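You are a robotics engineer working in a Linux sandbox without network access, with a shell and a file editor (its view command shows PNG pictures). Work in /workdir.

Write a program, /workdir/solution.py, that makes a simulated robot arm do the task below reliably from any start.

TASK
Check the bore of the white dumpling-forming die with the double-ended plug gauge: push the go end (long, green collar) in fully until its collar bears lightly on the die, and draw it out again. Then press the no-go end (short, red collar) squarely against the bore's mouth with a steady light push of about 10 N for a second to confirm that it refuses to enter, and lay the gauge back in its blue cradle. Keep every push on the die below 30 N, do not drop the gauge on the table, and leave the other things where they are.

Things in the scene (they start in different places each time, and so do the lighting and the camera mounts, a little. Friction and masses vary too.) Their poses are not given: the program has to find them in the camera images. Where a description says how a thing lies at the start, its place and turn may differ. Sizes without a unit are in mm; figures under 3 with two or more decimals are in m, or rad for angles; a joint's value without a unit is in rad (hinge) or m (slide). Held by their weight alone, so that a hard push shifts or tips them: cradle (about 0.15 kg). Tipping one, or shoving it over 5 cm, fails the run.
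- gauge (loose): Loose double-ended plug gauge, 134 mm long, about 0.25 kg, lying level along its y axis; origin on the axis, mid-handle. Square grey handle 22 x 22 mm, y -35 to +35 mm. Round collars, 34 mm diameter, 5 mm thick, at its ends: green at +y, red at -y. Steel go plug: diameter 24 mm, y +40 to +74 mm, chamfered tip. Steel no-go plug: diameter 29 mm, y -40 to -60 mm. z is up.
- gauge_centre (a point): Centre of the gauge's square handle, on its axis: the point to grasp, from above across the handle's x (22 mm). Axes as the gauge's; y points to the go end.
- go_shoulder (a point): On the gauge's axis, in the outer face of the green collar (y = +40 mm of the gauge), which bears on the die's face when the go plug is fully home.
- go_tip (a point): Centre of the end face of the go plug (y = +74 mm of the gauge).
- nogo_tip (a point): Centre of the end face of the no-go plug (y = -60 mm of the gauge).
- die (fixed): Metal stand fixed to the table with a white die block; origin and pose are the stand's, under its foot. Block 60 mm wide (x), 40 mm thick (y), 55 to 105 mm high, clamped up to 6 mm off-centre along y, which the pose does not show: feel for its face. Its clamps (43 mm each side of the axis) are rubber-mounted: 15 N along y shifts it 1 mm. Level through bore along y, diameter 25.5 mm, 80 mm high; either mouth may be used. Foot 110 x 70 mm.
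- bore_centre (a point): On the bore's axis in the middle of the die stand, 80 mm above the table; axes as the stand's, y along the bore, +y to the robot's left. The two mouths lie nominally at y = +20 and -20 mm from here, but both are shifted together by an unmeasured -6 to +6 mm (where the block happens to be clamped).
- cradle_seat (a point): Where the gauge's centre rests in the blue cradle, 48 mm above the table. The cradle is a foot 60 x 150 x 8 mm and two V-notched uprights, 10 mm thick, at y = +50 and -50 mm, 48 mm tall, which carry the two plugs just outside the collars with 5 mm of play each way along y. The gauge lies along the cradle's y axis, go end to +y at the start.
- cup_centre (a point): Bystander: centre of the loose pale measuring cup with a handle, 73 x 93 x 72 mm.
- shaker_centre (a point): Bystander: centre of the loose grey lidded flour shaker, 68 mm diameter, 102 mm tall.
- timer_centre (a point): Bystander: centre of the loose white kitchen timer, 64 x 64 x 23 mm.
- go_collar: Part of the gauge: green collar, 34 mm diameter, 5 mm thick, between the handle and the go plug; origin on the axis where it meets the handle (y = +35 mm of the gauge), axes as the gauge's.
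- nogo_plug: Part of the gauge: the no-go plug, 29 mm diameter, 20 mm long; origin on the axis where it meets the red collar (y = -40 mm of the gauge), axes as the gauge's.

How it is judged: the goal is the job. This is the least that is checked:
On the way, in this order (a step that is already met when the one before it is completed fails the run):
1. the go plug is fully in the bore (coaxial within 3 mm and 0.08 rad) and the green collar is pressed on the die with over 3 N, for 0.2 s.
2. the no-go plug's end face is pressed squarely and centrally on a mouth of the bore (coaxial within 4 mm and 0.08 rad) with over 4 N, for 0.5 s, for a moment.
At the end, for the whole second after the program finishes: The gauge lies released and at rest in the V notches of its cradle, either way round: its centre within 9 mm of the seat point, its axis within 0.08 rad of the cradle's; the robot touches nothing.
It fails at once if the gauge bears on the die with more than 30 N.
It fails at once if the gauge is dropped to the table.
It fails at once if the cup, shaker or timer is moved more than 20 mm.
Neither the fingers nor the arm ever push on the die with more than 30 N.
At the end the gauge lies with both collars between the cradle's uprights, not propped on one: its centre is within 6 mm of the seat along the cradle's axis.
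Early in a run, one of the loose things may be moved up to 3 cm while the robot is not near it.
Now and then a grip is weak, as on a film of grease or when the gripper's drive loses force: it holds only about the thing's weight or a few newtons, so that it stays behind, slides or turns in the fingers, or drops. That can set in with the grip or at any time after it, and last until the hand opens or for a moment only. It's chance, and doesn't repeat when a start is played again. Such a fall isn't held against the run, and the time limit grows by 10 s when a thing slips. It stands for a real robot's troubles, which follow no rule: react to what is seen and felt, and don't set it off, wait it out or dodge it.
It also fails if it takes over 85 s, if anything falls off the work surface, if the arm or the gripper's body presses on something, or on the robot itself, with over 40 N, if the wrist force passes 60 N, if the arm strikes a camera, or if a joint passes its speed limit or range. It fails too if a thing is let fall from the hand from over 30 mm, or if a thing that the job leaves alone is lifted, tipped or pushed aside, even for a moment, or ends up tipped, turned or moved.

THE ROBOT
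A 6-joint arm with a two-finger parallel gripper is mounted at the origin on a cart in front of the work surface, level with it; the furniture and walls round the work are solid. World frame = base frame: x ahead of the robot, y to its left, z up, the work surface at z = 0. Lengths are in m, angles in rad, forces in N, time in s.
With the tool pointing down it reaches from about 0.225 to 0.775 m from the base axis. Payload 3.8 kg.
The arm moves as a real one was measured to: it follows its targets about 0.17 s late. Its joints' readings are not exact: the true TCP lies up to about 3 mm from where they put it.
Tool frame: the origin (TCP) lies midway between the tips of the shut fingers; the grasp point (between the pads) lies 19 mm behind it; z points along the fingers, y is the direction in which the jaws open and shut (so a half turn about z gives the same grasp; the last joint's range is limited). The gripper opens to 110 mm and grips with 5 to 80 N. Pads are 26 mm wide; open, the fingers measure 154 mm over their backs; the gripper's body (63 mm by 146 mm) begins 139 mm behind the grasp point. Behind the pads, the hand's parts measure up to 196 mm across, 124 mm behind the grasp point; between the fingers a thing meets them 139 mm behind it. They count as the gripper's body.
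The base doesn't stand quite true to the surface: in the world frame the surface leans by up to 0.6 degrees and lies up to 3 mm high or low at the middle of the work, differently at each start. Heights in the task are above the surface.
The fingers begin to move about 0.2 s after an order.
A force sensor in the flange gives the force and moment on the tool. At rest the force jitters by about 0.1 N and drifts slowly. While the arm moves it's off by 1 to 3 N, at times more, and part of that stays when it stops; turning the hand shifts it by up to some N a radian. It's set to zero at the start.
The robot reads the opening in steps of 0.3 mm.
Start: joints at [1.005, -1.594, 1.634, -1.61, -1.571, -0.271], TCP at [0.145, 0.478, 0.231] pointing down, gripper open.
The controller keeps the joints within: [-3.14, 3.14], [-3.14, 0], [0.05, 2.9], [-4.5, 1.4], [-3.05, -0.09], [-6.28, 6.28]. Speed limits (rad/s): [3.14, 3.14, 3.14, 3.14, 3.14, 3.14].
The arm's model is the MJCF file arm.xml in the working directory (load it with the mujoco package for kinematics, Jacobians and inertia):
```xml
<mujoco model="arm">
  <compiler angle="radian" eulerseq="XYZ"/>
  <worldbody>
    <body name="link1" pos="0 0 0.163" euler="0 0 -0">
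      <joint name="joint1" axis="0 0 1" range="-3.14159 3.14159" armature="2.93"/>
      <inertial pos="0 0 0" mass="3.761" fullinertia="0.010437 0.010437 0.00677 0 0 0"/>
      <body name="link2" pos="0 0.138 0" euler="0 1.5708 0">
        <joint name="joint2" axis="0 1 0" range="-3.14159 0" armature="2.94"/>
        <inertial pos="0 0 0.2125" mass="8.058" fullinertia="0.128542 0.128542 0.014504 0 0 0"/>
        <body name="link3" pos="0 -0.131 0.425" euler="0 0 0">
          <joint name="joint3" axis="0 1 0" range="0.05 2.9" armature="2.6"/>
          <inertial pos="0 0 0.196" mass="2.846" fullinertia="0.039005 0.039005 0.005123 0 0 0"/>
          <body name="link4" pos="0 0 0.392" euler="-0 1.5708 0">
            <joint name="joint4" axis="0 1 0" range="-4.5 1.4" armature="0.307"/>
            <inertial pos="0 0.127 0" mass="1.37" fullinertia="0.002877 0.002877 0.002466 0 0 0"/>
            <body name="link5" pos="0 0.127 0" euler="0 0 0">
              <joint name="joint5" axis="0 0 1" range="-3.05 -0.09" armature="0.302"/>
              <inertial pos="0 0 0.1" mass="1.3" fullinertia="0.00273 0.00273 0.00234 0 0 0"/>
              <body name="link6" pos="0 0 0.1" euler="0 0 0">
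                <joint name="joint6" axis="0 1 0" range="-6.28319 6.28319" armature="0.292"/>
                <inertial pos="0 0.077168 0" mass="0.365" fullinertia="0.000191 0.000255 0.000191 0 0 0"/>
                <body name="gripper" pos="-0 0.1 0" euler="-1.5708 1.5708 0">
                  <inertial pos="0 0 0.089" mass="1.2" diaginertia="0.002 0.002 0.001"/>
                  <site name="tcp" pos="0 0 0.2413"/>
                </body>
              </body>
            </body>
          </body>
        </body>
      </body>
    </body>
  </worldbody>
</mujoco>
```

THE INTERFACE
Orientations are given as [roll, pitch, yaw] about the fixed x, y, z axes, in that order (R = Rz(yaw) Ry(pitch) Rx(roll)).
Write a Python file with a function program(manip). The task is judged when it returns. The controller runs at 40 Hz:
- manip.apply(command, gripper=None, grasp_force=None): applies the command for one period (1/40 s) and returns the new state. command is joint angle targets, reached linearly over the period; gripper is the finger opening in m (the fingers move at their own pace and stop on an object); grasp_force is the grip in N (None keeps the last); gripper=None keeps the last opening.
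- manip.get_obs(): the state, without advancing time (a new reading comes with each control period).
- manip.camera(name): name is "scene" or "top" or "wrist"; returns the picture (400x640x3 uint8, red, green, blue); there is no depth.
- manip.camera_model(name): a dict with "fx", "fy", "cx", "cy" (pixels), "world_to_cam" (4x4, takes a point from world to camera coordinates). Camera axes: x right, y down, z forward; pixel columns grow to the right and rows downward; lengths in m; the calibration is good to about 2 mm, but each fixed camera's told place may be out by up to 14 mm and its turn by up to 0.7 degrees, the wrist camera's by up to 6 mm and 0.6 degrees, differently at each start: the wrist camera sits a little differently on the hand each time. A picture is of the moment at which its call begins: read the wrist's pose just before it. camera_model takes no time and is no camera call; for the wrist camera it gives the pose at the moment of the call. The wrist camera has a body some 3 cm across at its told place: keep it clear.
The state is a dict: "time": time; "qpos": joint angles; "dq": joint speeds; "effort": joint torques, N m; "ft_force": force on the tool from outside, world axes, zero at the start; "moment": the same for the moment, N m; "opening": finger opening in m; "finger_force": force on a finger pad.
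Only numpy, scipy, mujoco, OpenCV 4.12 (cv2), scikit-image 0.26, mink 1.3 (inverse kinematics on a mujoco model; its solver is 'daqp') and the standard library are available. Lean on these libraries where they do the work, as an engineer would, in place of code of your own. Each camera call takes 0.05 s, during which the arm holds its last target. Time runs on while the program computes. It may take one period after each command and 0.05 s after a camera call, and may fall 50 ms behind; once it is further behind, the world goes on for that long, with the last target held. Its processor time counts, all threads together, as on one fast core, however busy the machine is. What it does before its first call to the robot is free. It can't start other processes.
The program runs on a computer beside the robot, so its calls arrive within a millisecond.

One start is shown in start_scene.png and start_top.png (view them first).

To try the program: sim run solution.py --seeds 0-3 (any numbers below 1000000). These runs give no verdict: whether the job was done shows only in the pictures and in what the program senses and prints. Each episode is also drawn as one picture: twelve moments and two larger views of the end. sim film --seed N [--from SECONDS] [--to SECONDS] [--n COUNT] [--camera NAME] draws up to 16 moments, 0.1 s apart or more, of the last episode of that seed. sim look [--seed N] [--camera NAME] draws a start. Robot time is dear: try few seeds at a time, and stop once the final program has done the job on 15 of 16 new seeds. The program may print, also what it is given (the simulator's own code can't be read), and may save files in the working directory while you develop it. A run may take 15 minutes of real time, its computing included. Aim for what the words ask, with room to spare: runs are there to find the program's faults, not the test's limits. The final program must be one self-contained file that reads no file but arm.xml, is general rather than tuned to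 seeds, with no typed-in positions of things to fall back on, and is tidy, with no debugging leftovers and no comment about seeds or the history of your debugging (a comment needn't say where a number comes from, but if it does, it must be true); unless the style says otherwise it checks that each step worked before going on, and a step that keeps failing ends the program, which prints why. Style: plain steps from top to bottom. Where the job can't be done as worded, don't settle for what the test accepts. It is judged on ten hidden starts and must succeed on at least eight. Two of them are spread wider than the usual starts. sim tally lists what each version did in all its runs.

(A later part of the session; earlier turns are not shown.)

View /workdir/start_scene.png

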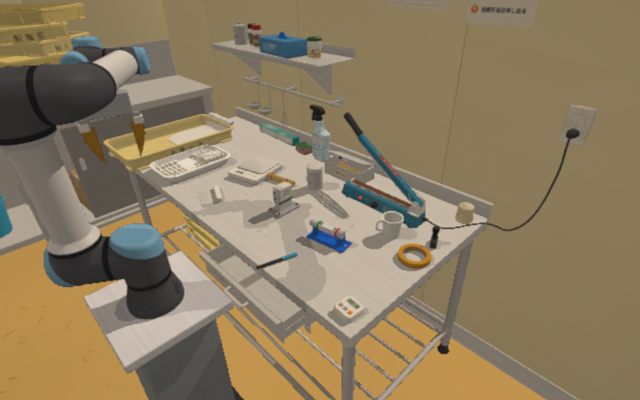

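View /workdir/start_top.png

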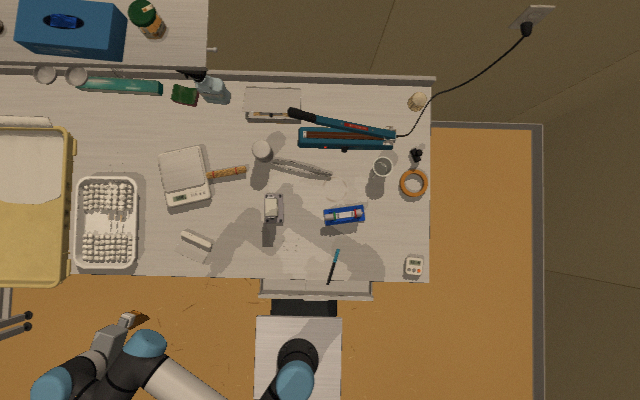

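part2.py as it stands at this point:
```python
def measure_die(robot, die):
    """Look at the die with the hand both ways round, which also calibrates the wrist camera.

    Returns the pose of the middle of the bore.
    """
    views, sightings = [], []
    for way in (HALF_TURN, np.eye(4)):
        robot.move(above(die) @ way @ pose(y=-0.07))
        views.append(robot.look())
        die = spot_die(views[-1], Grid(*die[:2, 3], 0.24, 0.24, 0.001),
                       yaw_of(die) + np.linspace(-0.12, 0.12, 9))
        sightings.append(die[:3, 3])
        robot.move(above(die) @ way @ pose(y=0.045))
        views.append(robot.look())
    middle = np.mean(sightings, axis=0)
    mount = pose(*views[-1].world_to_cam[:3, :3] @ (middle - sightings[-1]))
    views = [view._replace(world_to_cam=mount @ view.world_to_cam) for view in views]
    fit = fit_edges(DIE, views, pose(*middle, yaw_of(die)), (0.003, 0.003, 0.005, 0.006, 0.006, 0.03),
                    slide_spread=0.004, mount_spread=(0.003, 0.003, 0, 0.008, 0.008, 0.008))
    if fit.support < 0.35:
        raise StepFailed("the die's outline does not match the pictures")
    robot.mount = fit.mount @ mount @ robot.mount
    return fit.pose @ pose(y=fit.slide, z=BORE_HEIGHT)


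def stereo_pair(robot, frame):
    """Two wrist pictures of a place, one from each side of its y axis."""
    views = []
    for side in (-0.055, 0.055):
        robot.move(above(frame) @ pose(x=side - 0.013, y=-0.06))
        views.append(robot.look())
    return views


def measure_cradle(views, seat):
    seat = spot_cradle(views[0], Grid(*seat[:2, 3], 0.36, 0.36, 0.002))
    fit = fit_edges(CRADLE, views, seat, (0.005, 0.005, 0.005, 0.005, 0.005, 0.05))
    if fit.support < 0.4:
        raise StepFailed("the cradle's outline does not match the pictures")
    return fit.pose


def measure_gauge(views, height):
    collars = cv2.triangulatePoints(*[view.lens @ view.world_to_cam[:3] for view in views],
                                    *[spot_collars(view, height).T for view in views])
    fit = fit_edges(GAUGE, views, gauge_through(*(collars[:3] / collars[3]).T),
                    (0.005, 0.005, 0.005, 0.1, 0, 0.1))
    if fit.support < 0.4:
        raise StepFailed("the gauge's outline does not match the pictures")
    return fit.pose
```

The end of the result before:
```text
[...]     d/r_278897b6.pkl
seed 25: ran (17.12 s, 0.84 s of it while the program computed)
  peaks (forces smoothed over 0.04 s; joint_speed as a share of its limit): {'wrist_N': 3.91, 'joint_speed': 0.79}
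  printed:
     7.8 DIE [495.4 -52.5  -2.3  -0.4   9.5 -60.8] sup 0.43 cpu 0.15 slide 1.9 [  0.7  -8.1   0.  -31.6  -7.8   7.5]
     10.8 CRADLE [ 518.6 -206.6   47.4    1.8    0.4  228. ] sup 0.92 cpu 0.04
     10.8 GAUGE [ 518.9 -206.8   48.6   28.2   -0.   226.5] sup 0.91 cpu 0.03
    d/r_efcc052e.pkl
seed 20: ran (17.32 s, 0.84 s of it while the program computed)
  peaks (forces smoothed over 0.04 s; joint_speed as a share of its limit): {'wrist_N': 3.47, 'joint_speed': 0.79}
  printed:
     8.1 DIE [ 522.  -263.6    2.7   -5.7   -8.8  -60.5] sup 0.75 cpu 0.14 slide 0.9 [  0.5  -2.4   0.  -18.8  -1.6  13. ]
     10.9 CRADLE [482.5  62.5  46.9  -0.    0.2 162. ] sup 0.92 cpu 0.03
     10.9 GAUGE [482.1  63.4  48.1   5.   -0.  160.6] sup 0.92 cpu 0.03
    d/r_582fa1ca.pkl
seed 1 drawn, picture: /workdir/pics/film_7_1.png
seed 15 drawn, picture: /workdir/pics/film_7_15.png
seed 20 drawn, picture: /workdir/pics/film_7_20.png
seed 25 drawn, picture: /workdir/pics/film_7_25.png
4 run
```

```bash
cd /workdir; cat > ov.py <<'E'
import pickle,sys
exec(open('part1.py').read());exec(open('part2.py').read())
np.set_printoptions(precision=1,suppress=True,linewidth=170)
def six(T): return np.r_[T[:3,3],Rotation.from_matrix(T[:3,:3]).as_euler('xyz')]*1000
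def load(s): return pickle.load(open(f'd/seed{s}.pkl','rb'))
def tile(parts,v,f,z=3,w=66,h=66,dots=True):
    v=View(*v);v=v._replace(world_to_cam=f[2]@v.world_to_cam)
    _,_,t,px,n=visible_edges(parts,v,f[0],f[1]);o=edge_offsets(v,px,n,t,1.5)
    c=((px.max(0)+px.min(0))/2).astype(int)-[w,h];c=np.clip(c,0,[640-2*w,400-2*h])
    im=cv2.resize(v.picture[c[1]:c[1]+2*h,c[0]:c[0]+2*w,::-1],None,fx=z,fy=z,interpolation=cv2.INTER_CUBIC)
    if dots:
      for p,e in zip(px,o): cv2.circle(im,tuple(np.round((p-c+.5)*z-.5).astype(int).tolist()),1,(0,255,0) if abs(e)<1 else (255,0,255),-1)
    return im
if __name__=='__main__':
    rows=[]
    for s in sys.argv[1:]:
        n,V,a,k,f=load(s)['fits'][0];rows.append(np.hstack([tile(DIE,v,f) for v in V]))
    cv2.imwrite('m1.png',np.vstack(rows))
    cv2.imwrite('m2.png',np.vstack([np.hstack([load(s)['pics'][i][0][40:,170:470,::-1] for s in sys.argv[1:]]) for i in (-3,-2,-1)]))
E
python ov.py 1 15 25 20
```

View /workdir/m1.png

View /workdir/m2.png

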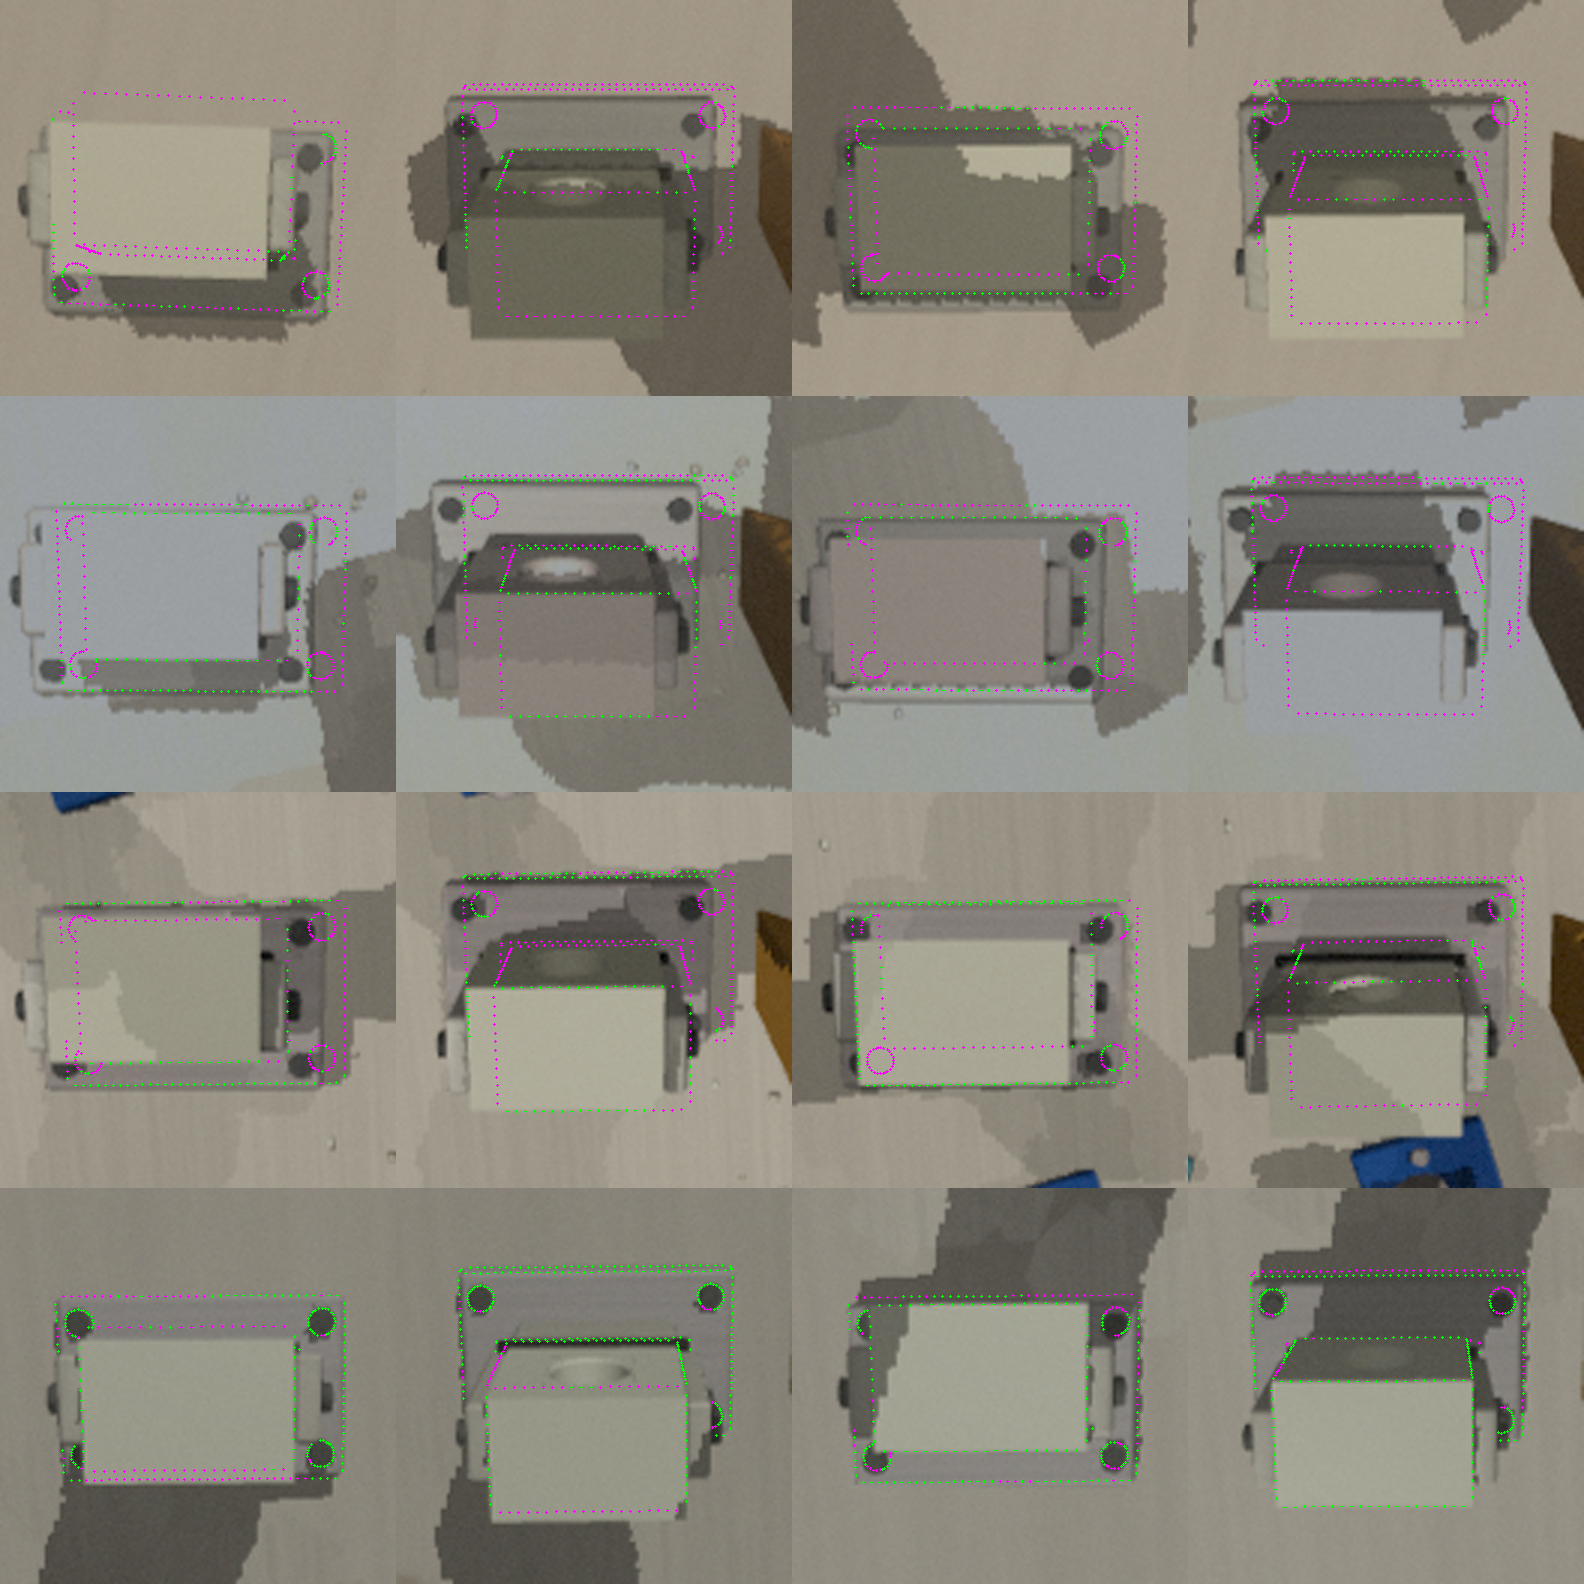

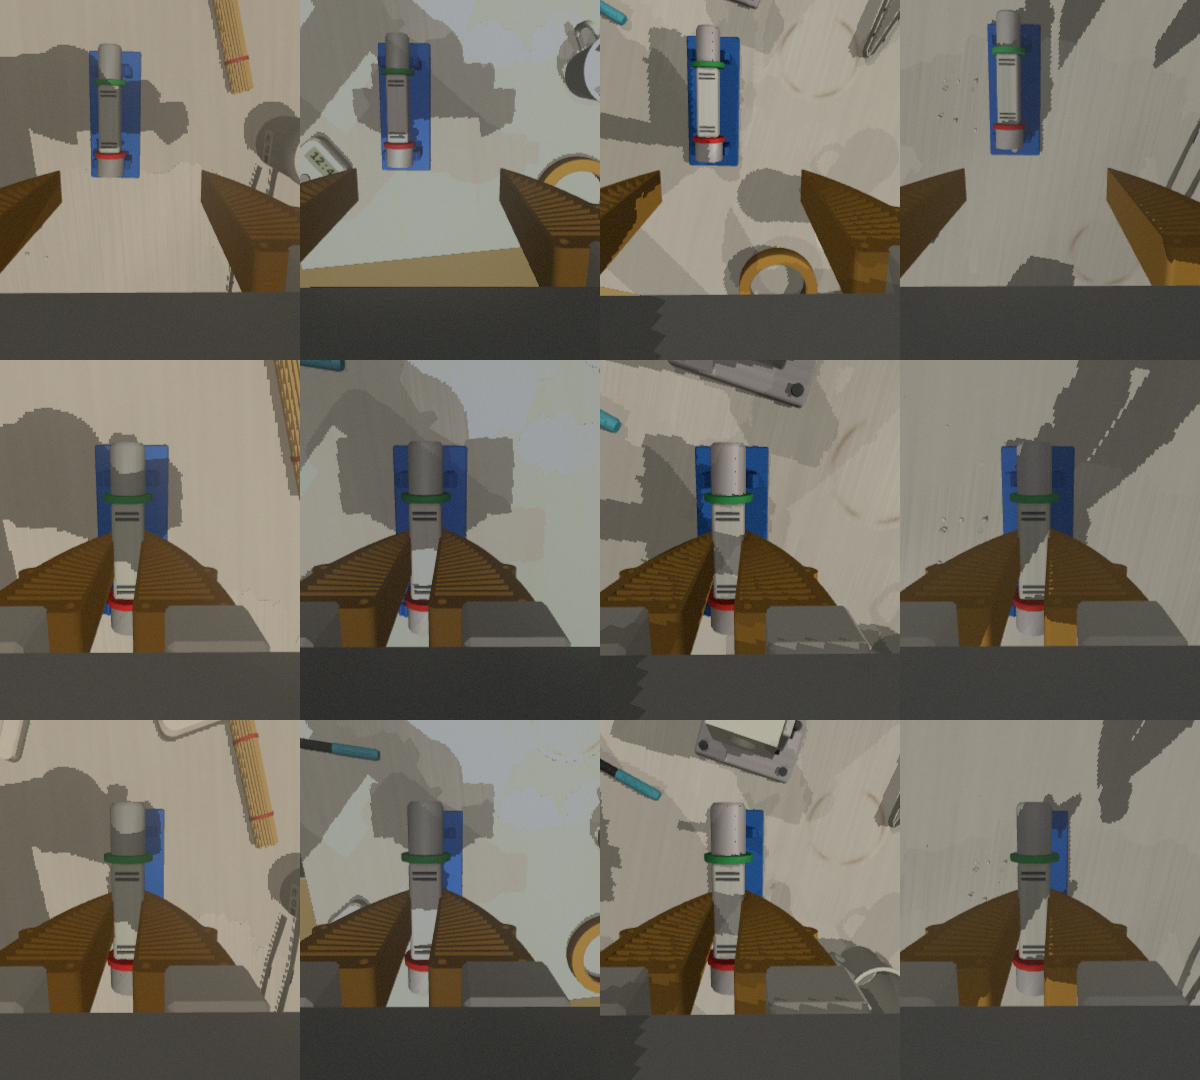

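```bash
cd /workdir; sed -i 's/(middle - sightings\[-1\])/(sightings[-1] - middle)/' part2.py; cat > rp.py <<'E'
import ov,sys
from ov import *
F=[];_f=ov.fit_edges
def fe(p,v,*a,**k):
    f=_f(p,v,*a,**k);F.append((v,f));return f
ov.fit_edges=fe
class Rp:
    def __init__(s,p): s.p=[View(*v) for v in p];s.mount=np.eye(4);s.told=s.p[1].world_to_cam@s.p[1].hand
    def move(s,*a,**k):pass
    def look(s,c='wrist'):
        v=s.p.pop(0);return v if c=='top' else v._replace(world_to_cam=s.mount@s.told@np.linalg.inv(v.hand))
rows=[];rows2=[]
for s in sys.argv[1:]:
    r=Rp(load(s)['pics']);top=r.look('top');d=spot_die(top,WITHIN_REACH,np.linspace(-.8,.8,21));seat=spot_cradle(top,WITHIN_REACH)
    b=ov.measure_die(r,d);V,f=F[-1];print(s,six(b),'sup %.2f slide %.1f'%(f.support,f.slide*1e3),six(r.mount))
    rows.append(np.hstack([tile(DIE,v,f) for v in V]))
    v=stereo_pair(r,seat);c=ov.measure_cradle(v,seat);g=ov.measure_gauge(v,.048);print('   seat',six(c),'gauge',six(g),'seat in bore',six(between(b,c))[:3])
    t=[tile(GAUGE,v[0],F[-1][1],3,50,110)]
    for _ in range(2):
        v=r.look();f=_f(GAUGE,[v],v.hand,(.002,.005,.005,.1,0,.02));print('   held',six(between(v.hand,f.pose)),round(f.support,2));t.append(tile(GAUGE,v,f,3,50,110))
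    rows2.append(np.hstack(t))
cv2.imwrite('m1.png',np.vstack(rows[:4]));cv2.imwrite('m2.png',np.vstack([np.hstack(rows2[:2]),np.hstack(rows2[2:4])]))
E
python rp.py 1 15 25 20
```

View /workdir/m1.png

View /workdir/m2.png

```text
1 [ 490.6 -331.6   81.3   -1.3    9.   225.5] sup 0.97 slide 0.6 [-3.7  1.3  0.6 -6.6 -2.1 12.4]
   seat [547.9 192.9  46.2   0.1   0.4 -71.7] gauge [548.  193.2  47.3   5.3  -0.6 -74.8] seat in bore [173.4 498.4 -32.8]
   held [ -0.1   3.   -2.  -32.2   0.2  14. ] 0.96
   held [-0.1  2.8 -1.2 17.6 -0.1  7.5] 0.73
15 [ 476.5   42.3   80.6   -0.1   -3.6 -228.9] sup 0.94 slide -1.0 [ -4.9  -1.6   0.3 -10.9  -4.   15.7]
   seat [ 462.2 -283.4   43.6    0.8   -0.1 -122.8] gauge [ 462.4 -282.2   45.5    6.2   -0.  -124.7] seat in bore [  59.9 -320.5  -37.2]
   held [ -0.    1.8   0.1 -20.    0.1  12.3] 0.9
   held [ -0.    1.9   0.3 -17.9   0.1  12.8] 0.89
25 [496.6 -56.2  80.7  -3.8   6.  -66.5] sup 0.94 slide -4.2 [-2.6  3.2  0.4  2.2 -7.2 10.2]
   seat [ 525.2 -203.7   45.8   -0.5    0.3  228.8] gauge [ 525.2 -202.    47.3   -8.8    0.   229.1] seat in bore [  38.5 -145.2  -35.3]
   held [ -0.1   3.4  -1.6 -25.    0.1   6.3] 0.99
   held [-0.2  2.6 -2.2  4.6 -0.   3.4] 0.81
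20 [ 521.5 -260.5   83.6   -6.8   -6.7  -59.3] sup 0.90 slide 3.5 [ 0.8 -1.5  0.6 -9.9 -3.8 12.4]
   seat [482.6  63.4  47.3  -0.8   0.2 161.7] gauge [482.   64.7  48.5  -3.   -0.  160.5] seat in bore [-58.3 321.3 -33.7]
   held [ -0.    1.5  -0.3 -27.8   0.1   7.5] 0.88
   held [  0.    1.5  -0.2 -23.8   0.1   7.7] 0.87
```

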